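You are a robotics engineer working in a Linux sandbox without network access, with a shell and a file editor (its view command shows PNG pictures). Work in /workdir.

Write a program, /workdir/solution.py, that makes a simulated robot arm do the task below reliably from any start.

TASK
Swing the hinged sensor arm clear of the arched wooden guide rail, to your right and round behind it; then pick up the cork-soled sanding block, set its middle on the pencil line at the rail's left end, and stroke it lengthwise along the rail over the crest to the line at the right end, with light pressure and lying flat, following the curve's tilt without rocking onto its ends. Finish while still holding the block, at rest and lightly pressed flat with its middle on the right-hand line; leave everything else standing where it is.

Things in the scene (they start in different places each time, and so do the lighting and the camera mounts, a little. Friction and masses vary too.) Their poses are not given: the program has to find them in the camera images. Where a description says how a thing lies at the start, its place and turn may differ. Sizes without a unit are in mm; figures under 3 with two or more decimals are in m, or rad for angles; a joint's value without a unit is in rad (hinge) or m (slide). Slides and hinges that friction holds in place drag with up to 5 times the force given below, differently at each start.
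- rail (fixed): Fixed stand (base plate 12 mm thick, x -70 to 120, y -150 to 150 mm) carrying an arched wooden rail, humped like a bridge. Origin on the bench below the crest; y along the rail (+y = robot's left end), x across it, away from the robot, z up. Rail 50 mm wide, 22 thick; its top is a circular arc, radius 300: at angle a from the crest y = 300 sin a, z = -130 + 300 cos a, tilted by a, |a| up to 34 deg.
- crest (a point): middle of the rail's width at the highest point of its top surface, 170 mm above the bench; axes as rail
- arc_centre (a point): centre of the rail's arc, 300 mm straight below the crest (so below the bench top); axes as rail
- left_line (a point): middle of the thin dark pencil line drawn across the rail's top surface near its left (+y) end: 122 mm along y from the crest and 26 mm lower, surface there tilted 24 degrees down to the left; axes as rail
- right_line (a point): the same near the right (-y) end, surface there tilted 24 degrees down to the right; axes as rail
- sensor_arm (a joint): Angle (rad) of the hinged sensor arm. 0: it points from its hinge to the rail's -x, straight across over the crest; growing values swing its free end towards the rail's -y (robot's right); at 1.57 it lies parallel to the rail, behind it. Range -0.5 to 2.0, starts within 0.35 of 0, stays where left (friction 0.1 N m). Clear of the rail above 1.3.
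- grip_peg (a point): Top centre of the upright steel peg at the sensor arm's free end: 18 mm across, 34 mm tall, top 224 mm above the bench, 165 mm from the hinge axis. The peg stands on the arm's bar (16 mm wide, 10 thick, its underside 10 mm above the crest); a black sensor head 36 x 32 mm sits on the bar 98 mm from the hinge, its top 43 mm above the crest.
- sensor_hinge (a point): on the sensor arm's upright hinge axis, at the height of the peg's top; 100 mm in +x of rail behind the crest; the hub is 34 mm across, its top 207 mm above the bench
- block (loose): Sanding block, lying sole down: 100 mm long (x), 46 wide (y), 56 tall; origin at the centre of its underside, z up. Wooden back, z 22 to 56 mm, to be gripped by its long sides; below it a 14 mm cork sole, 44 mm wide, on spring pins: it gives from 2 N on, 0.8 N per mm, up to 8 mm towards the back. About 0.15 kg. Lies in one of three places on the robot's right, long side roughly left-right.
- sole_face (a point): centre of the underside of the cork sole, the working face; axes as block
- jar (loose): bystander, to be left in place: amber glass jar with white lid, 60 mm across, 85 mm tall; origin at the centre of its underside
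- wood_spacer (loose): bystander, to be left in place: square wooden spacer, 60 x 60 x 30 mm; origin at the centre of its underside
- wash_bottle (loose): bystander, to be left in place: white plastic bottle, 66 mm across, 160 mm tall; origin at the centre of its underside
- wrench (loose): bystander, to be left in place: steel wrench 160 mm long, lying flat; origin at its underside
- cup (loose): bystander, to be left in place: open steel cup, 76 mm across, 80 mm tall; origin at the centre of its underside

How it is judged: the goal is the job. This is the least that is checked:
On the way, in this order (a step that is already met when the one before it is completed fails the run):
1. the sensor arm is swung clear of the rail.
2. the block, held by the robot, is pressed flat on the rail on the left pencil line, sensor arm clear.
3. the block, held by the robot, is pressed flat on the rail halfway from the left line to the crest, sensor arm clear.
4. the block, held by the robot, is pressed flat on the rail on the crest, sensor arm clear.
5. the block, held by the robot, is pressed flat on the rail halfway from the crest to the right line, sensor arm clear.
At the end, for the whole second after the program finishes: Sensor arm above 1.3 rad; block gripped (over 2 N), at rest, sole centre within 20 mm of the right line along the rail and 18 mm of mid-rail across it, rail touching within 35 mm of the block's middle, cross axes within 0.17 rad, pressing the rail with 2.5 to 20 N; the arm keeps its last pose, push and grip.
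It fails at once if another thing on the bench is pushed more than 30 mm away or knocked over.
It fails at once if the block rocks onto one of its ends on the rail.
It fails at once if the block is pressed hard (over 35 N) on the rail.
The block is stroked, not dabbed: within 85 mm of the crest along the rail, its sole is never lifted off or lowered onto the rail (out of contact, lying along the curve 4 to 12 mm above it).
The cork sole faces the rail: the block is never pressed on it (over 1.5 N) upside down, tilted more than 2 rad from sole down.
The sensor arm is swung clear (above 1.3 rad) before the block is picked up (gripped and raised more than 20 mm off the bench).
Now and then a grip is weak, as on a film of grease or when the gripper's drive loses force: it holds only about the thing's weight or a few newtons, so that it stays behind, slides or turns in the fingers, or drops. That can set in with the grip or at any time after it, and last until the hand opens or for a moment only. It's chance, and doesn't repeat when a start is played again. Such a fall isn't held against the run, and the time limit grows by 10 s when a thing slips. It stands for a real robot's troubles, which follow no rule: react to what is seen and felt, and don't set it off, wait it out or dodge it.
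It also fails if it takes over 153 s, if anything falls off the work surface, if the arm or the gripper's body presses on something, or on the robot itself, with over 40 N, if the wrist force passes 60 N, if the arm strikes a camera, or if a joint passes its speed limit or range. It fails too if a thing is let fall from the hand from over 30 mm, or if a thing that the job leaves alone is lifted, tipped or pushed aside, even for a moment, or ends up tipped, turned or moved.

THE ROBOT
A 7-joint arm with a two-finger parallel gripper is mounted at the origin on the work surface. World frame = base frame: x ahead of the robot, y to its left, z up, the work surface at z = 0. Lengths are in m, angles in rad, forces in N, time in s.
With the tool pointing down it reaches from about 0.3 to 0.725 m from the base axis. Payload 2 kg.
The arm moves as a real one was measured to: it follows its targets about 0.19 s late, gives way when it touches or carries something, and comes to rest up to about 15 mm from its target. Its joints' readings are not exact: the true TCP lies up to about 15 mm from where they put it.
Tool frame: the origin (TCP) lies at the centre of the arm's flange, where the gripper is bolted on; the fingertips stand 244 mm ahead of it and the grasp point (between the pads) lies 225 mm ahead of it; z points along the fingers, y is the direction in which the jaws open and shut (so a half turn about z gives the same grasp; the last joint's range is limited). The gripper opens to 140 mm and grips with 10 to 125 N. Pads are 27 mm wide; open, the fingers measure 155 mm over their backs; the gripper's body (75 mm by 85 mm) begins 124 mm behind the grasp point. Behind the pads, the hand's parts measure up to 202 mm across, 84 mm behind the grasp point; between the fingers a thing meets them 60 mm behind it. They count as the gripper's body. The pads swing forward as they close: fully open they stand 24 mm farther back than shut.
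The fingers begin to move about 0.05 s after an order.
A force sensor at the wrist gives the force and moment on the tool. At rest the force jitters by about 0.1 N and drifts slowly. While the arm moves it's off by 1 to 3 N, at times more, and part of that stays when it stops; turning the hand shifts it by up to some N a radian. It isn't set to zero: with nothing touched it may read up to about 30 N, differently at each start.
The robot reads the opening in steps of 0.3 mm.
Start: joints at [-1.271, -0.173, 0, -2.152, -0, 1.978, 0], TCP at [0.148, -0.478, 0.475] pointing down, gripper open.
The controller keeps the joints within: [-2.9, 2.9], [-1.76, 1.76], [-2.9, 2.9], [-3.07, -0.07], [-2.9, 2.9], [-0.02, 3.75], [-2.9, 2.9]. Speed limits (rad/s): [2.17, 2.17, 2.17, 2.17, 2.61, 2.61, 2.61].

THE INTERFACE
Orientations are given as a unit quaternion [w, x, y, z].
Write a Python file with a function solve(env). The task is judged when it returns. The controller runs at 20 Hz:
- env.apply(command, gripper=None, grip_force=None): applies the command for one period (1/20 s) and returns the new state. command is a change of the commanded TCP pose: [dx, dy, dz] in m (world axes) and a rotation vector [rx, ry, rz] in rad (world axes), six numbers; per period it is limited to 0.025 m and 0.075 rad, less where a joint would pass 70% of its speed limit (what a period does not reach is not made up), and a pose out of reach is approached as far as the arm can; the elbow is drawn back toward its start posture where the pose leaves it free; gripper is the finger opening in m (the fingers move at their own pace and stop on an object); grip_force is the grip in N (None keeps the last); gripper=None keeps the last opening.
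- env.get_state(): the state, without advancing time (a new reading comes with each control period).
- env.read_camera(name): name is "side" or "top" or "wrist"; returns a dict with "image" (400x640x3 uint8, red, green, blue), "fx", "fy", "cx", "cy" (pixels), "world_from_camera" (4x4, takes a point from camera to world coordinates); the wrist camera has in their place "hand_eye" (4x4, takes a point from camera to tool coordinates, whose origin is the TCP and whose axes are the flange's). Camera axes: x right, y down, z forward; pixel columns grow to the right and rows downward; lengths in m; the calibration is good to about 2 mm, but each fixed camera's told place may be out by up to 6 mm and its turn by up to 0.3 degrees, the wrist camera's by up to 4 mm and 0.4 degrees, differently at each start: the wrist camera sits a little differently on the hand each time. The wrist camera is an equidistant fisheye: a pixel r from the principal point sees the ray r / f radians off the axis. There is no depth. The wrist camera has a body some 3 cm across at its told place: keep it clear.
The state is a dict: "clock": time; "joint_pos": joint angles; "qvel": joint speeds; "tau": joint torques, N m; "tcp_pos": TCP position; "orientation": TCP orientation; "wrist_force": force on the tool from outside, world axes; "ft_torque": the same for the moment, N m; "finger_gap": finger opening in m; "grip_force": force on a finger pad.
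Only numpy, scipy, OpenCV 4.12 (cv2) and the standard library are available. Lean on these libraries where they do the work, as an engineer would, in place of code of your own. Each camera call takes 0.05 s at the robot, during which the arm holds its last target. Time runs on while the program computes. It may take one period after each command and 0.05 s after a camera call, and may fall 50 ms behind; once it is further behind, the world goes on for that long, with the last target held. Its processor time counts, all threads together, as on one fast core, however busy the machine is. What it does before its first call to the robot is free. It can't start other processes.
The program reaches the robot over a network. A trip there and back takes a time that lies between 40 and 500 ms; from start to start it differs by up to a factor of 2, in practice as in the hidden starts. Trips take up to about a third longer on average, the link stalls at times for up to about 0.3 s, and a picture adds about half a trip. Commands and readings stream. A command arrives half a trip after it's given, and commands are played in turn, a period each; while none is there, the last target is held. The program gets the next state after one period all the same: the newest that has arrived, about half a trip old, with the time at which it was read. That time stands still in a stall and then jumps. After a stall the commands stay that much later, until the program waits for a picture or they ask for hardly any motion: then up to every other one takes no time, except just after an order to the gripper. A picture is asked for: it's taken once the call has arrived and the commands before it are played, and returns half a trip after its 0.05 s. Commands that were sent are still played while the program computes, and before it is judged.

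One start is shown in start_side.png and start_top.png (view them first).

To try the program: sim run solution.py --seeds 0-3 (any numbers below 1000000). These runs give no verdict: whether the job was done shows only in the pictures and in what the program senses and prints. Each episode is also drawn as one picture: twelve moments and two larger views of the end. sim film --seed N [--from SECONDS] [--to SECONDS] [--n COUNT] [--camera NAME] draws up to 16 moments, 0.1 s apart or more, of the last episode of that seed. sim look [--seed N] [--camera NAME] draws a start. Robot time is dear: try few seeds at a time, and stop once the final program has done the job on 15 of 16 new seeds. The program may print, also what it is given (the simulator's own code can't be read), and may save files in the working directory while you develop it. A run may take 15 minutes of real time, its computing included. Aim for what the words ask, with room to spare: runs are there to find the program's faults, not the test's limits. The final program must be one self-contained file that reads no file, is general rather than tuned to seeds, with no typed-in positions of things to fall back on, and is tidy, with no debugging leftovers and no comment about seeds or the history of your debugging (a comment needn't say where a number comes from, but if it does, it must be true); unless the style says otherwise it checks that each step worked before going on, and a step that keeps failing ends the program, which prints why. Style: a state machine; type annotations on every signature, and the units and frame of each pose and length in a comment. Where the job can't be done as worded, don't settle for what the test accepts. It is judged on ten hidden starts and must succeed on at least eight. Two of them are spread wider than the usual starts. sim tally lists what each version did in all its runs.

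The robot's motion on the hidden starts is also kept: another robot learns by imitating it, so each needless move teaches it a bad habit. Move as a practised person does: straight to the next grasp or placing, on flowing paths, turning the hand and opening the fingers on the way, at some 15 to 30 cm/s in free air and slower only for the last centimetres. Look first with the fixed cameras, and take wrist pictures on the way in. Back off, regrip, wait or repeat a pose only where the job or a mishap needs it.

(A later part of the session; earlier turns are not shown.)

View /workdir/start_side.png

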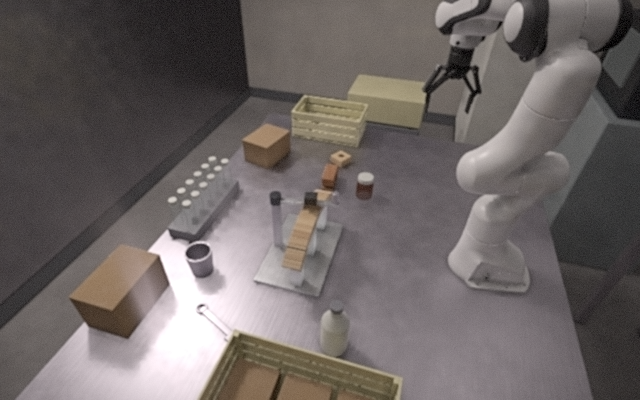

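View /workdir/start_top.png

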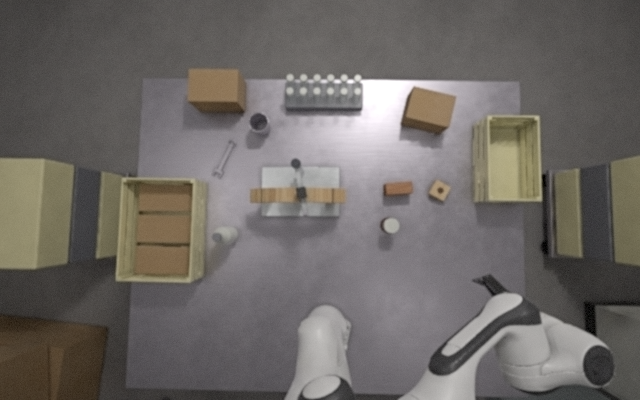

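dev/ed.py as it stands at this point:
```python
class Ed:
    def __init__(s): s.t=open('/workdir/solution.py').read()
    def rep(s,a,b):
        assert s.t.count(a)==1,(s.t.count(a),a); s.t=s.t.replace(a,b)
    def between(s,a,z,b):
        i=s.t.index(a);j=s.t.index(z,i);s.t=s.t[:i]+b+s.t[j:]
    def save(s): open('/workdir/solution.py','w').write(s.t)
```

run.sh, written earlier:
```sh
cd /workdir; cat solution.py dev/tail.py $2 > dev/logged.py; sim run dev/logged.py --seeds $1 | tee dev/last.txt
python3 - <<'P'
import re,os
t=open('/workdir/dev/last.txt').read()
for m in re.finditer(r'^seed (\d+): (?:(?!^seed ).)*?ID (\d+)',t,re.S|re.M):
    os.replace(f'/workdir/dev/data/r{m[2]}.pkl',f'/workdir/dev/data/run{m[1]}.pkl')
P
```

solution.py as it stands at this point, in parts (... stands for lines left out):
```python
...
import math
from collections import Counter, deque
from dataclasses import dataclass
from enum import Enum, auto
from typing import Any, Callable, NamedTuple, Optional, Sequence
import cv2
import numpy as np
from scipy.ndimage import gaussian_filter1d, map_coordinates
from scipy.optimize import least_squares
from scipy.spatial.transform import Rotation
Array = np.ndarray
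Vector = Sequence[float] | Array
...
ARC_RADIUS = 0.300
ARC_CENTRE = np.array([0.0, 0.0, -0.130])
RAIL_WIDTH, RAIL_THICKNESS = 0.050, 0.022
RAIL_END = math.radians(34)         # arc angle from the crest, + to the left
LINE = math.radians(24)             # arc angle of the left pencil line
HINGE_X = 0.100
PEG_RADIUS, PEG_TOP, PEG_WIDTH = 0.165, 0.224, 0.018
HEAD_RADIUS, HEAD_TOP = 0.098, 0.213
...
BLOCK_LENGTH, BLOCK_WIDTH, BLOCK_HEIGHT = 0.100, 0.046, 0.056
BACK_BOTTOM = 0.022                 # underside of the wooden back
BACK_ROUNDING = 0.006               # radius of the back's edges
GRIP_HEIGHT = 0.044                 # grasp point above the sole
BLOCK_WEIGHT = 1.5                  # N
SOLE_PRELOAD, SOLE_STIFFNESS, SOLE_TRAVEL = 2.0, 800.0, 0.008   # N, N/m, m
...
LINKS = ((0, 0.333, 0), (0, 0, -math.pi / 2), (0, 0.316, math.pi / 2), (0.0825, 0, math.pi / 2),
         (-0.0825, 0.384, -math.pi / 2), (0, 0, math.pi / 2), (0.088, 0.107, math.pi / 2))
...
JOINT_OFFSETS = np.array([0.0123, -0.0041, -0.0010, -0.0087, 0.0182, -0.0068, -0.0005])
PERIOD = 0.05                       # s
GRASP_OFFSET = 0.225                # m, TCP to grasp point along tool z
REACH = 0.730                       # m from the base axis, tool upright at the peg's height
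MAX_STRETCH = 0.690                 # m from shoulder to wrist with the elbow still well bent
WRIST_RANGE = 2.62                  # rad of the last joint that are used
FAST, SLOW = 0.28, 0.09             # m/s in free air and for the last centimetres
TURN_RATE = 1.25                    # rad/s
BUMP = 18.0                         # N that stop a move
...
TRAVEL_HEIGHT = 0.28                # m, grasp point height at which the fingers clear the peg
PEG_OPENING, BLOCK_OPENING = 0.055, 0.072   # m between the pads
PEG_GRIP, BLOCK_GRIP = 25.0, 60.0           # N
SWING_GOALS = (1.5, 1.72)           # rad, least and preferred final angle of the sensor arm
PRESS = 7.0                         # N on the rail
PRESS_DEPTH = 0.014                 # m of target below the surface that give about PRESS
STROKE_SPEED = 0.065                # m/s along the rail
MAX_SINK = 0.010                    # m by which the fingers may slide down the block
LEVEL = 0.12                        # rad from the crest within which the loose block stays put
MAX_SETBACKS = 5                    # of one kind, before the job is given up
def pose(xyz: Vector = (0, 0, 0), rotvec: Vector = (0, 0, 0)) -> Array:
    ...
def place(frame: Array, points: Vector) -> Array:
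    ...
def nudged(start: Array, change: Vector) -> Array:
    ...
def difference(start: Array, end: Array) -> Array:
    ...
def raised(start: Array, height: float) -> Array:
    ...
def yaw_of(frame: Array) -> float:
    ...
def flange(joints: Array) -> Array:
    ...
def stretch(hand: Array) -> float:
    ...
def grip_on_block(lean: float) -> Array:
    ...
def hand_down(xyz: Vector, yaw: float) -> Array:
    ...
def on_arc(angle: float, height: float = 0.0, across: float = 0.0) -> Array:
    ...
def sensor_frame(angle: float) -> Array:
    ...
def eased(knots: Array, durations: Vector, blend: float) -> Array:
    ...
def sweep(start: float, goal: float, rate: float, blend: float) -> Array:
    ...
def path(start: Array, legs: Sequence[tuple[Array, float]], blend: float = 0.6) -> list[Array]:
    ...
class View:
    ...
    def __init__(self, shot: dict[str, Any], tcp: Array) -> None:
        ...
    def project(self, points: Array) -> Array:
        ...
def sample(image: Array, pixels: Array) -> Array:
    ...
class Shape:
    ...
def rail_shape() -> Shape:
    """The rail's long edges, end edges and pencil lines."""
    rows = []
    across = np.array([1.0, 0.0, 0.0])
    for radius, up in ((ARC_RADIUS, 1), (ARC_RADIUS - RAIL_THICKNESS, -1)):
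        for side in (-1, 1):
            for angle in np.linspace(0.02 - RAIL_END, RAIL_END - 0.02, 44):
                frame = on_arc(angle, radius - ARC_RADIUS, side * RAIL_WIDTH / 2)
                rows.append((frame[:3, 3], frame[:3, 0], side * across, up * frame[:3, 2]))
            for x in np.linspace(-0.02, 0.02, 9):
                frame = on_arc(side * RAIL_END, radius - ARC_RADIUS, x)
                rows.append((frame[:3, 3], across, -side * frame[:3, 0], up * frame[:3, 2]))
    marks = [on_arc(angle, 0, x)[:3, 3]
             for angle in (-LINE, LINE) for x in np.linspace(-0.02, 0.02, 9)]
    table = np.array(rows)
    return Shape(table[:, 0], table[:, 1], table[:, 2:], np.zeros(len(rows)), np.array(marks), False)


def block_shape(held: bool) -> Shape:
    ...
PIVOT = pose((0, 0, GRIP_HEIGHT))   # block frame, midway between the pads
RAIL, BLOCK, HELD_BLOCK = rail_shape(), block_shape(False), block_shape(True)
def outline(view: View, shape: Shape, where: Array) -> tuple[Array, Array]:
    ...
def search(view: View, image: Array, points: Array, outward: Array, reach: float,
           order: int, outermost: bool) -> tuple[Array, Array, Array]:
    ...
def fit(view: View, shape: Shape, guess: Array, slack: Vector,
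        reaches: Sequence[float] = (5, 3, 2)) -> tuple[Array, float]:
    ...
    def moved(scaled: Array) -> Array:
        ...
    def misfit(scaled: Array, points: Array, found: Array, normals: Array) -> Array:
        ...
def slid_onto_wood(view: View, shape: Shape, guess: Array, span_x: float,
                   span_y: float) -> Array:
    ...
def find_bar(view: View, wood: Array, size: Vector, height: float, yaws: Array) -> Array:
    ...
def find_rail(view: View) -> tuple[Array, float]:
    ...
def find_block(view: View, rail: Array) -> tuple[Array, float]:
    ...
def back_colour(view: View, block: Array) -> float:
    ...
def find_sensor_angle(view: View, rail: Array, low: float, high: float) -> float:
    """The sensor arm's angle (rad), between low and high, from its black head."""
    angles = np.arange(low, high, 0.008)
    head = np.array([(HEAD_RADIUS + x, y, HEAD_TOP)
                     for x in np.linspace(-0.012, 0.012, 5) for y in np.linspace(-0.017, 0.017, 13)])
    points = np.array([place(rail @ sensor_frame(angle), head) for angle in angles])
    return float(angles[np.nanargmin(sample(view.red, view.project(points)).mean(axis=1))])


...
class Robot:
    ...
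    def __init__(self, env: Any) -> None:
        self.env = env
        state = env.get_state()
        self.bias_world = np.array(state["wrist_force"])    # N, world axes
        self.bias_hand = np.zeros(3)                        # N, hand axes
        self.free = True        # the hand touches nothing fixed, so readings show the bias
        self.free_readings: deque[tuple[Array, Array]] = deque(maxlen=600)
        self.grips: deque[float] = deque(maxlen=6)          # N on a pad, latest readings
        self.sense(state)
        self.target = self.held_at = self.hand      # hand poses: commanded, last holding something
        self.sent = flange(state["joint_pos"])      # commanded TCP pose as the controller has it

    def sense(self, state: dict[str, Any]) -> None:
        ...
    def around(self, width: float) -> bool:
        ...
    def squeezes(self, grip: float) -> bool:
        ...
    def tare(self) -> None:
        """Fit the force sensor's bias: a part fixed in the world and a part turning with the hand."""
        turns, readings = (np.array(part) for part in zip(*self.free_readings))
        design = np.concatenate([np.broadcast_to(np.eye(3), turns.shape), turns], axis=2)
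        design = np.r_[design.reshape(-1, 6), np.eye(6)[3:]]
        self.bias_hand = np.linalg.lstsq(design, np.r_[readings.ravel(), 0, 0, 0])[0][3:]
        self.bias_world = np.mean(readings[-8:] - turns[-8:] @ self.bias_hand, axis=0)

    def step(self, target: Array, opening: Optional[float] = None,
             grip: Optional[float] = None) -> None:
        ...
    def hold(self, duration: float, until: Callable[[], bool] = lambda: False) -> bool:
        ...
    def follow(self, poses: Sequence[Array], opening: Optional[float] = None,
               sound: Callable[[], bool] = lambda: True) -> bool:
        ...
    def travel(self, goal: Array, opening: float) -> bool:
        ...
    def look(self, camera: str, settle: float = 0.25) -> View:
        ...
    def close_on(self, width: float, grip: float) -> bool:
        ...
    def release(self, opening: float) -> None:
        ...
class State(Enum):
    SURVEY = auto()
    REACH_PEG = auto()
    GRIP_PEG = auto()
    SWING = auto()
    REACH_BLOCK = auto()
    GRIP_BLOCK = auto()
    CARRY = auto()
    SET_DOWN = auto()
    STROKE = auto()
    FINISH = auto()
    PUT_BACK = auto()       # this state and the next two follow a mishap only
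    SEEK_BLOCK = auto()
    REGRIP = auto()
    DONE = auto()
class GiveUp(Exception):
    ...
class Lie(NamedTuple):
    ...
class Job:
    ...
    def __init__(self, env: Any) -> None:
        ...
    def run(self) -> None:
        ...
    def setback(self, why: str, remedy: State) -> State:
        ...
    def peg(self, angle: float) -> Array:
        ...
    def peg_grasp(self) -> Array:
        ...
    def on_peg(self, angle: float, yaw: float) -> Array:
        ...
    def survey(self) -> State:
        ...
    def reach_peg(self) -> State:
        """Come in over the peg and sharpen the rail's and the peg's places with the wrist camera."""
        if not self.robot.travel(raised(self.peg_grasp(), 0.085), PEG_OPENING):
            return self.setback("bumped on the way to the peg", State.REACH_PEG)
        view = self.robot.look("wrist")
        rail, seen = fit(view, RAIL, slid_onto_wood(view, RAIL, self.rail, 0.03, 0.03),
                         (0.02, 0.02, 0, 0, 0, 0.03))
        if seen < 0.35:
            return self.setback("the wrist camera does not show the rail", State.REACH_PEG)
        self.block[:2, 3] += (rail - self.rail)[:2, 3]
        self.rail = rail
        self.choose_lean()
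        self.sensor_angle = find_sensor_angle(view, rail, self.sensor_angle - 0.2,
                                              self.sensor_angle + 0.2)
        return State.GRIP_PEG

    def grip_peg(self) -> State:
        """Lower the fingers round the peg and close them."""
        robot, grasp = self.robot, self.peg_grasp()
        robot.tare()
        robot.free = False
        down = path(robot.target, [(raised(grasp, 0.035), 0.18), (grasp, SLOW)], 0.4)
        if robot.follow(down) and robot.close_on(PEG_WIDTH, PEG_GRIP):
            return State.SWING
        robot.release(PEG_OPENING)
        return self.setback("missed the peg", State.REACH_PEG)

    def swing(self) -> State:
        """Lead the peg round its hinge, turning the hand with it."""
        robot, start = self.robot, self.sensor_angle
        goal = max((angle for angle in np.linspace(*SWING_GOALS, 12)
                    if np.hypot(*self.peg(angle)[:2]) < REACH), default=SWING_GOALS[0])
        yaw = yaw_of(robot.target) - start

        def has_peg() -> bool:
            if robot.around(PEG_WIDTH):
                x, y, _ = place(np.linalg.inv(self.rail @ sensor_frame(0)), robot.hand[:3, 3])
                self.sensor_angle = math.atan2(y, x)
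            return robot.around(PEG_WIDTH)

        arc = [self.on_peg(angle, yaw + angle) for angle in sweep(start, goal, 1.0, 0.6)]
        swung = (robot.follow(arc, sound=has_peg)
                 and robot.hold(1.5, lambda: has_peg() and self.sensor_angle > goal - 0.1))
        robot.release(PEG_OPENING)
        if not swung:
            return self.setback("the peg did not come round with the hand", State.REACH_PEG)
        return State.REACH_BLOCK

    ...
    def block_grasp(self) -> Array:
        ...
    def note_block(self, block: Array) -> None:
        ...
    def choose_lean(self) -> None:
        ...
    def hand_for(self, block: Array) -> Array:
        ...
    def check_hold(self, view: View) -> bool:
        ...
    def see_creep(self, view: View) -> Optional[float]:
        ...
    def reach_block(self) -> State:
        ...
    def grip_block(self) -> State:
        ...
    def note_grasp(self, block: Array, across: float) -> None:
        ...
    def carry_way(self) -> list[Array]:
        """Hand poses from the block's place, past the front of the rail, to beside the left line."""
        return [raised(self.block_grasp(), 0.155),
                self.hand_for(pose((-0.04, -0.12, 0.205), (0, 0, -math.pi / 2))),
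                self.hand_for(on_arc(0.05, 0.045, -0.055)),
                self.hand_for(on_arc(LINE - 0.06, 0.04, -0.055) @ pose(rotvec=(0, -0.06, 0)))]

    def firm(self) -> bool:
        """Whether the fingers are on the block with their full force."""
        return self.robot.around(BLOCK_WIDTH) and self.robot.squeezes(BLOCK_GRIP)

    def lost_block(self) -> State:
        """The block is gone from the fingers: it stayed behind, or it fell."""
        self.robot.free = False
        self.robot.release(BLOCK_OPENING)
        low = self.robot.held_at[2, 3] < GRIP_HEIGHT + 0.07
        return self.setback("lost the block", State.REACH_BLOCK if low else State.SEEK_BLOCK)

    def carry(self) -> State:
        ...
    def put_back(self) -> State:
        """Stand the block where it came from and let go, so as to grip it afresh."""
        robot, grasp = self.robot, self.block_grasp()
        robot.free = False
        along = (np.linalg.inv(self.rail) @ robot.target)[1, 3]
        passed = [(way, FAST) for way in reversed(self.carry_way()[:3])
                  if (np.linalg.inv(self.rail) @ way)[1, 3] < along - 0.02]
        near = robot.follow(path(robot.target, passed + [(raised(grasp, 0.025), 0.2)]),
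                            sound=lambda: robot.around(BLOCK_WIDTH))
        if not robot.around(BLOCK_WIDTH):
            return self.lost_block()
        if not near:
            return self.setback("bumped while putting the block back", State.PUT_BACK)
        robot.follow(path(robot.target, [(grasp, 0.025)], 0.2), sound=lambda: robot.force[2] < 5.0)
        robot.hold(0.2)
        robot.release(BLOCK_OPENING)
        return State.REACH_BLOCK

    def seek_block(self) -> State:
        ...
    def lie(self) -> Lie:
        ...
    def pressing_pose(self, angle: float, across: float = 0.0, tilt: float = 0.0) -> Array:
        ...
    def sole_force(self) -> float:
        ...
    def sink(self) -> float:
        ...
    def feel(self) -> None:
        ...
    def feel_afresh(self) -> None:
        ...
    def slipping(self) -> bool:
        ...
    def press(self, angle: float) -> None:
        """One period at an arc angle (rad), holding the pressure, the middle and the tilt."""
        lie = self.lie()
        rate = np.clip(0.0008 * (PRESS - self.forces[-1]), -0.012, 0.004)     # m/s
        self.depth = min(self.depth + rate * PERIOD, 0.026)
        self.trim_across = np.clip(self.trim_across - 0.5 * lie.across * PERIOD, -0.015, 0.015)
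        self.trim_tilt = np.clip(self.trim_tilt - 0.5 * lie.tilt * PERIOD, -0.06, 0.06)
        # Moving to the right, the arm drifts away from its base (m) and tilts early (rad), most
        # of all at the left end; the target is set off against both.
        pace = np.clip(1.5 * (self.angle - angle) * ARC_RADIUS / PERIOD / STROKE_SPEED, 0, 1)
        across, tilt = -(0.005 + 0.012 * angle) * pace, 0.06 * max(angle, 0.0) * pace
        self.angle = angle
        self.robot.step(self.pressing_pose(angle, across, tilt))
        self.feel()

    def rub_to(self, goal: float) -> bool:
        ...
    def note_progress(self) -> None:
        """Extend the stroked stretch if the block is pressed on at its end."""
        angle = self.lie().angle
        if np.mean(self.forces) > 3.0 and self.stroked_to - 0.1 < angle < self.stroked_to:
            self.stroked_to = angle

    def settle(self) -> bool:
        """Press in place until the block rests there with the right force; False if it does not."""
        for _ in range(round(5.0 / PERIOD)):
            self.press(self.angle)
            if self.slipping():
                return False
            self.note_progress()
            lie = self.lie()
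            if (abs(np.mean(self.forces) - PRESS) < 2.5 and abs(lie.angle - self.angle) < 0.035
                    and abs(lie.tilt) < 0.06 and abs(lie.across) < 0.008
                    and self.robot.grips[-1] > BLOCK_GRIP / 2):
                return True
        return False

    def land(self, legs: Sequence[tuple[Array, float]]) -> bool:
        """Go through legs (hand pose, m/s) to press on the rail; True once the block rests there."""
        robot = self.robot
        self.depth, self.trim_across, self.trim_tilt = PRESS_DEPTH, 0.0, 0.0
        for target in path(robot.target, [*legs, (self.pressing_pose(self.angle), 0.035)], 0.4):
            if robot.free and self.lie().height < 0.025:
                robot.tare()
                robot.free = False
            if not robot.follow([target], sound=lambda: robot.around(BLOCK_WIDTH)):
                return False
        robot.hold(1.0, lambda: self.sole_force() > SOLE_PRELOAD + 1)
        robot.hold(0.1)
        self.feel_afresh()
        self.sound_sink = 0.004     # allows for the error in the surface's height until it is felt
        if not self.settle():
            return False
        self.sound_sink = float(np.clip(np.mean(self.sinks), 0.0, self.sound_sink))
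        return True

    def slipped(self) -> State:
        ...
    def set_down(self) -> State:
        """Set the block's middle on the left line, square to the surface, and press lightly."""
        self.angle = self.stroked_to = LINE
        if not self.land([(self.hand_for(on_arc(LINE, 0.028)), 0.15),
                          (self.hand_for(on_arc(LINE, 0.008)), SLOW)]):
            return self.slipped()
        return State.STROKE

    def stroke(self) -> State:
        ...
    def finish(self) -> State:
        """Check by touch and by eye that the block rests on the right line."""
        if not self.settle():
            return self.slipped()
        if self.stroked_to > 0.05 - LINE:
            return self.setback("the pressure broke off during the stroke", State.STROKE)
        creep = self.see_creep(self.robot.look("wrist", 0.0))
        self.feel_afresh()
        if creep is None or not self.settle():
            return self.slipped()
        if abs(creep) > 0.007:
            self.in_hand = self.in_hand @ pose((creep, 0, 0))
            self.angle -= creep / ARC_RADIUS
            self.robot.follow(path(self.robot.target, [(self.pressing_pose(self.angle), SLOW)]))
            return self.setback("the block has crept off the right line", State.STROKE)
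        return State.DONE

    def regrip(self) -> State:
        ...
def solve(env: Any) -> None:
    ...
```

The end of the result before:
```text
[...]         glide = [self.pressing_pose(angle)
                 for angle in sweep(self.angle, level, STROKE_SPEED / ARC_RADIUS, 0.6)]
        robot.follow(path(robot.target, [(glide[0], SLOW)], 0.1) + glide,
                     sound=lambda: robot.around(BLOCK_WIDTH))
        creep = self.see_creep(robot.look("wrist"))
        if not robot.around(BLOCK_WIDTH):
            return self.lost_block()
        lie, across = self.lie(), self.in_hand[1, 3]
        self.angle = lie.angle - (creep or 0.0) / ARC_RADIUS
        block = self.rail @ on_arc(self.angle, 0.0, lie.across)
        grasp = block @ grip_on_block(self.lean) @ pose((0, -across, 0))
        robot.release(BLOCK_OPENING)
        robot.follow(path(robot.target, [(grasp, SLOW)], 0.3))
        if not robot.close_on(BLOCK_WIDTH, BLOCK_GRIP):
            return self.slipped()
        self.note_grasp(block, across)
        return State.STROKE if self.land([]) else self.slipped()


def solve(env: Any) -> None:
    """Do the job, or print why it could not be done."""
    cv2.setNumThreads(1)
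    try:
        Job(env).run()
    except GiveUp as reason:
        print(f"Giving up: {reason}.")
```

```bash
cd /workdir/dev; python3 - <<'E'
from ed import Ed
e=Ed()
e.between("        along = (np.linalg.inv(self.rail) @ robot.target)[1, 3]","        near = robot",'''        gone = np.linalg.norm((robot.target - grasp)[:2, 3])    # m, level distance from its place
        passed = [(way, FAST) for way in reversed(self.carry_way()[:3])
                  if np.linalg.norm((way - grasp)[:2, 3]) < gone - 0.015]
''')
e.between("        swung = (robot.follow(arc","            return self.setback(\"the peg did not",'''        if robot.follow(arc, sound=has_peg):
            robot.hold(1.5, lambda: not has_peg() or self.sensor_angle > goal - 0.08)
        robot.release(PEG_OPENING)
        if self.sensor_angle < SWING_GOALS[0] - 0.1:
''')
e.rep('''        self.angle = self.stroked_to = LINE
''','''        self.angle = self.stroked_to = LINE
        self.robot.tare()
''')
e.rep('''        robot.hold(1.0, lambda: self.sole_force() > SOLE''','''        robot.free = False
        robot.hold(1.0, lambda: self.sole_force() > SOLE''')
e.rep("self.stroked_to - 0.1 <","self.stroked_to - 0.12 <")
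e.rep('''        return State.DONE

    def regrip''','''        lie = self.lie()
        print(f"Done: sensor arm at {self.sensor_angle:.2f} rad or more; block "
              f"{1e3 * ((lie.angle + LINE) * ARC_RADIUS - creep):+.0f} mm from the right line and "
              f"{1e3 * lie.across:+.0f} mm from mid-rail, pressing {self.forces[-1]:.1f} N.")
        return State.DONE

    def regrip''')
e.rep("    return Shape(table[:, 0], table[:, 1], table[:, 2:], np.zeros(len(rows)), np.array(marks), False)","    rounding = np.zeros(len(rows))\n    return Shape(table[:, 0], table[:, 1], table[:, 2:], rounding, np.array(marks), False)")
e.rep('''HEAD_TOP)
                     for x in np.linspace(-0.012, 0.012, 5) for y in np.linspace(-0.017, 0.017, 13)])''','''HEAD_TOP) for x in np.linspace(-0.012, 0.012, 5)
                     for y in np.linspace(-0.017, 0.017, 13)])''')
e.rep("a part fixed in the world and a part turning with the hand.","one part fixed in the world, one turning with the hand.")
e.rep("sharpen the rail's and the peg's places with the wrist camera.","sharpen its place and the rail's with the wrist camera.")
e.rep("past the front of the rail, to beside","past the rail's front, to beside")
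e.rep("to press on the rail; True once the block rests there.","to press on the rail; True once the block rests.")
e.rep("        def has_peg() -> bool:\n","        def has_peg() -> bool:\n            \"\"\"Whether the peg is in the fingers; if so the sensor angle follows the hand.\"\"\"\n")
e.rep("# hand poses: commanded, last holding something","# hand poses: commanded, last on the block")
e.rep("with their full force.","and squeeze it.")
e.save()
E
cd ..; awk 'length>100{print FILENAME": "FNR}' solution.py; sed -n 1,175p solution.py; bash dev/run.sh 23-26 | grep -v -e printed: -e drawn
```

```text
"""Swing the sensor arm clear, then stroke the sanding block over the arched rail.

Lengths are in m, angles in rad, forces in N and times in s. A pose is a 4x4
matrix; it is in the world frame unless its comment names another. The frames:
  rail   origin on the bench under the crest, y along the rail, z up
  block  origin at the centre of the unloaded sole, x along the block, z up
  hand   the tool frame, moved forward to the grasp point
"""
import math
from collections import Counter, deque
from dataclasses import dataclass
from enum import Enum, auto
from typing import Any, Callable, NamedTuple, Optional, Sequence

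import cv2
import numpy as np
from scipy.ndimage import gaussian_filter1d, map_coordinates
from scipy.optimize import least_squares
from scipy.spatial.transform import Rotation

Array = np.ndarray
Vector = Sequence[float] | Array

# The rail and the sensor arm (m and rad, rail frame).
ARC_RADIUS = 0.300
ARC_CENTRE = np.array([0.0, 0.0, -0.130])
RAIL_WIDTH, RAIL_THICKNESS = 0.050, 0.022
RAIL_END = math.radians(34)         # arc angle from the crest, + to the left
LINE = math.radians(24)             # arc angle of the left pencil line
HINGE_X = 0.100
PEG_RADIUS, PEG_TOP, PEG_WIDTH = 0.165, 0.224, 0.018
HEAD_RADIUS, HEAD_TOP = 0.098, 0.213

# The block (m, block frame).
BLOCK_LENGTH, BLOCK_WIDTH, BLOCK_HEIGHT = 0.100, 0.046, 0.056
BACK_BOTTOM = 0.022                 # underside of the wooden back
BACK_ROUNDING = 0.006               # radius of the back's edges
GRIP_HEIGHT = 0.044                 # grasp point above the sole
BLOCK_WEIGHT = 1.5                  # N
SOLE_PRELOAD, SOLE_STIFFNESS, SOLE_TRAVEL = 2.0, 800.0, 0.008   # N, N/m, m

# The robot. Each link is (a in m, d in m, alpha in rad), modified Denavit-Hartenberg.
LINKS = ((0, 0.333, 0), (0, 0, -math.pi / 2), (0, 0.316, math.pi / 2), (0.0825, 0, math.pi / 2),
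         (-0.0825, 0.384, -math.pi / 2), (0, 0, math.pi / 2), (0.088, 0.107, math.pi / 2))
# True minus read joint angles (rad), calibrated from pictures of the rail.
JOINT_OFFSETS = np.array([0.0123, -0.0041, -0.0010, -0.0087, 0.0182, -0.0068, -0.0005])
PERIOD = 0.05                       # s
GRASP_OFFSET = 0.225                # m, TCP to grasp point along tool z
REACH = 0.730                       # m from the base axis, tool upright at the peg's height
MAX_STRETCH = 0.690                 # m from shoulder to wrist with the elbow still well bent
WRIST_RANGE = 2.62                  # rad of the last joint that are used
FAST, SLOW = 0.28, 0.09             # m/s in free air and for the last centimetres
TURN_RATE = 1.25                    # rad/s
BUMP = 18.0                         # N that stop a move

# How the job is done.
TRAVEL_HEIGHT = 0.28                # m, grasp point height at which the fingers clear the peg
PEG_OPENING, BLOCK_OPENING = 0.055, 0.072   # m between the pads
PEG_GRIP, BLOCK_GRIP = 25.0, 60.0           # N
SWING_GOALS = (1.5, 1.72)           # rad, least and preferred final angle of the sensor arm
PRESS = 7.0                         # N on the rail
PRESS_DEPTH = 0.014                 # m of target below the surface that give about PRESS
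STROKE_SPEED = 0.065                # m/s along the rail
MAX_SINK = 0.010                    # m by which the fingers may slide down the block
LEVEL = 0.12                        # rad from the crest within which the loose block stays put
MAX_SETBACKS = 5                    # of one kind, before the job is given up


# ---------------------------------------------------------------- geometry

def pose(xyz: Vector = (0, 0, 0), rotvec: Vector = (0, 0, 0)) -> Array:
    """Pose from a position (m) and a rotation vector (rad)."""
    result = np.eye(4)
    result[:3, :3] = cv2.Rodrigues(np.array(rotvec, dtype=float))[0]
    result[:3, 3] = xyz
    return result


def place(frame: Array, points: Vector) -> Array:
    """Points (m) given in a frame, expressed in that frame's parent."""
    return np.asarray(points) @ frame[:3, :3].T + frame[:3, 3]


def nudged(start: Array, change: Vector) -> Array:
    """Pose shifted (m) and turned (rad) about its own origin, in its parent's axes."""
    result = pose(start[:3, 3] + change[:3], change[3:])
    result[:3, :3] = result[:3, :3] @ start[:3, :3]
    return result


def difference(start: Array, end: Array) -> Array:
    """The change (m, rad) with which nudged() takes start to end."""
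    turn = Rotation.from_matrix(end[:3, :3] @ start[:3, :3].T).as_rotvec()
    return np.r_[end[:3, 3] - start[:3, 3], turn]


def raised(start: Array, height: float) -> Array:
    """Pose moved up by height (m)."""
    return pose((0, 0, height)) @ start


def yaw_of(frame: Array) -> float:
    """Heading (rad) of a pose's x axis."""
    return math.atan2(frame[1, 0], frame[0, 0])


def flange(joints: Array) -> Array:
    """TCP pose for joint angles (rad)."""
    result = np.eye(4)
    for (a, d, alpha), angle in zip(LINKS, joints):
        ca, sa, c, s = math.cos(alpha), math.sin(alpha), math.cos(angle), math.sin(angle)
        result = result @ np.array([[c, -s, 0, a], [s * ca, c * ca, -sa, -d * sa],
                                    [s * sa, c * sa, ca, d * ca], [0, 0, 0, 1]])
    return result


def stretch(hand: Array) -> float:
    """Least distance (m) from the shoulder to the wrist with which a hand pose can be reached."""
    wrist_offset, flange_length, _ = LINKS[-1]
    reach = place(hand, (0, 0, -GRASP_OFFSET - flange_length)) - (0, 0, LINKS[0][1])
    x, y, z = reach @ hand[:3, :3]
    return math.hypot(math.hypot(x, y) - wrist_offset, z)


def grip_on_block(lean: float) -> Array:
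    """Hand pose (block frame) on the block's long sides, leaning (rad) towards the block's +x."""
    return pose((0, 0, GRIP_HEIGHT), (0, lean, 0)) @ pose(rotvec=(math.pi, 0, 0))


def hand_down(xyz: Vector, yaw: float) -> Array:
    """Hand pose at xyz (m) with the fingers pointing down and x heading yaw (rad)."""
    return pose(xyz, (0, 0, yaw)) @ pose(rotvec=(math.pi, 0, 0))


def on_arc(angle: float, height: float = 0.0, across: float = 0.0) -> Array:
    """Block pose (rail frame) lying along the rail, x to the right, at an arc angle (rad).

    height is above the surface and across is along the rail's x, both in m.
    """
    return (pose(ARC_CENTRE, (-angle, 0, 0))
            @ pose((across, 0, ARC_RADIUS + height), (0, 0, -math.pi / 2)))


def sensor_frame(angle: float) -> Array:
    """Pose (rail frame) on the bench under the hinge, x along the sensor arm."""
    return pose((HINGE_X, 0, 0), (0, 0, math.pi + angle))


def eased(knots: Array, durations: Vector, blend: float) -> Array:
    """One row per period along straight legs, with starts, corners and stop blended.

    durations are those of the legs and blend is the time of one blend, in s.
    """
    times = np.r_[0.0, np.cumsum(durations)]
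    half = round(blend / PERIOD / 2)
    window = np.hanning(2 * half + 3)[1:-1]
    ticks = np.arange(1 - 2 * half, math.ceil(times[-1] / PERIOD) + 2 * half + 1) * PERIOD
    return np.column_stack([
        np.convolve(np.interp(ticks, times, column), window / window.sum(), "valid")
        for column in knots.T])


def sweep(start: float, goal: float, rate: float, blend: float) -> Array:
    """Angles (rad), one per period, from start to goal at a rate (rad/s), eased over blend (s)."""
    return eased(np.array([[start], [goal]]), [max(abs(goal - start) / rate, 1e-3)], blend)[:, 0]


def path(start: Array, legs: Sequence[tuple[Array, float]], blend: float = 0.6) -> list[Array]:
    """Poses, one per period, from start through legs of (pose, speed in m/s)."""
    knots = np.array([np.zeros(6)] + [difference(start, goal) for goal, _ in legs])
    durations = [max(np.linalg.norm(step[:3]) / speed, np.linalg.norm(step[3:]) / TURN_RATE, 1e-3)
                 for step, (_, speed) in zip(np.diff(knots, axis=0), legs)]
    return [nudged(start, change) for change in eased(knots, durations, blend)]


seed 23: ran (28.03 s)
  peaks (forces smoothed over 0.04 s; joint_speed as a share of its limit): {'wrist_N': 8.91, 'joint_speed': 0.46}
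    Done: sensor arm at 1.64 rad or more; block -3 mm from the right line and +2 mm from mid-rail, pressing 5.9 N.
    ID 406834 survey@0.0 reach_peg@0.5 grip_peg@4.3 swing@6.2 reach_block@9.0 grip_block@12.4 carry@14.5 set_down@18.9 stroke@20.8 finish@25.5
    fits R0.97 B1.00 R0.94 B1.00 H0.98[ 0.    -0.    -0.002  0.002] R0.38 B0.79 creep 0.0015 | rail [0.5795 0.0632 0.    ] -0.20 sensor 1.64 lean 0.00 q4 -1.29 q7 2.56
      weak 2 [('carry', 15.4, 31.8), ('carry', 15.5, 15.3)] ('carry', 15.5, 15.3)
      F 5.0..9.6 end 5.1 sink -7.8..-1.7 (-7.8>-1.7) across 0.1..5.0 tilt -0.037..0.030 start -4.4 end -2.0/2.2 mm
seed 24: ran (27.57 s, 0.05 s of it while the program computed)
  peaks (forces smoothed over 0.04 s; joint_speed as a share of its limit): {'wrist_N': 6.9, 'joint_speed': 0.47}
    Done: sensor arm at 1.65 rad or more; block -4 mm from the right line and -1 mm from mid-rail, pressing 7.6 N.
    ID 406103 survey@0.0 reach_peg@0.4 grip_peg@4.0 swing@5.8 reach_block@8.3 grip_block@11.9 carry@13.9 set_down@18.4 stroke@20.3 finish@25.0
    fits R0.95 B1.00 R0.94 B1.00 H0.77[ 0.    -0.004 -0.001 -0.021] R0.39 B0.66 creep 0.0031 | rail [0.5535 0.0774 0.    ] 0.00 sensor 1.65 lean 0.00 q4 -1.38 q7 2.55
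      F 5.6..7.3 end 7.2 sink -1.7..0.3 (0.0>-1.6) across -2.5..5.5 tilt -0.021..0.023 start -0.7 end -0.4/-0.5 mm
seed 25: ran (27.67 s, 0.05 s of it while the program computed)
  peaks (forces smoothed over 0.04 s; joint_speed as a share of its limit): {'wrist_N': 5.87, 'joint_speed': 0.51}
    Done: sensor arm at 1.65 rad or more; block -4 mm from the right line and +1 mm from mid-rail, pressing 5.0 N.
    ID 391643 survey@0.0 reach_peg@0.4 grip_peg@4.0 swing@5.9 reach_block@8.5 grip_block@11.8 carry@14.0 set_down@18.5 stroke@20.5 finish@25.2
    fits R0.98 B1.00 R0.93 B0.98 H1.00[ 0.    -0.004 -0.002  0.011] R0.30 B0.87 creep -0.0009 | rail [0.5329 0.0242 0.    ] 0.21 sensor 1.65 lean 0.00 q4 -1.28 q7 2.51
      weak 202 [('carry', 14.5, 53.8), ('carry', 14.6, 52.5), ('carry', 14.6, 52.3)] ('finish', 26.0, 52.2)
      F 4.1..5.9 end 4.8 sink -0.1..9.3 (0.2>8.9) across -5.6..4.3 tilt -0.015..0.032 start 1.1 end -5.1/0.6 mm
seed 26: ran (27.57 s)
  peaks (forces smoothed over 0.04 s; joint_speed as a share of its limit): {'wrist_N': 7.2, 'joint_speed': 0.45}
    Done: sensor arm at 1.65 rad or more; block -6 mm from the right line and -2 mm from mid-rail, pressing 6.1 N.
    ID 420617 survey@0.0 reach_peg@0.4 grip_peg@4.2 swing@6.0 reach_block@8.7 grip_block@12.0 carry@14.1 set_down@18.7 stroke@20.5 finish@25.2
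    fits R0.98 B1.00 R0.96 B0.98 H1.00[ 0.    -0.002  0.001 -0.014] R0.44 B0.80 creep 0.0037 | rail [0.5534 0.0949 0.    ] 0.10 sensor 1.65 lean 0.00 q4 -1.33 q7 2.54
      F 4.5..7.2 end 5.6 sink -2.5..3.3 (-2.3>3.3) across -4.9..5.2 tilt -0.021..0.025 start 0.6 end -2.0/-1.8 mm
4 run
```

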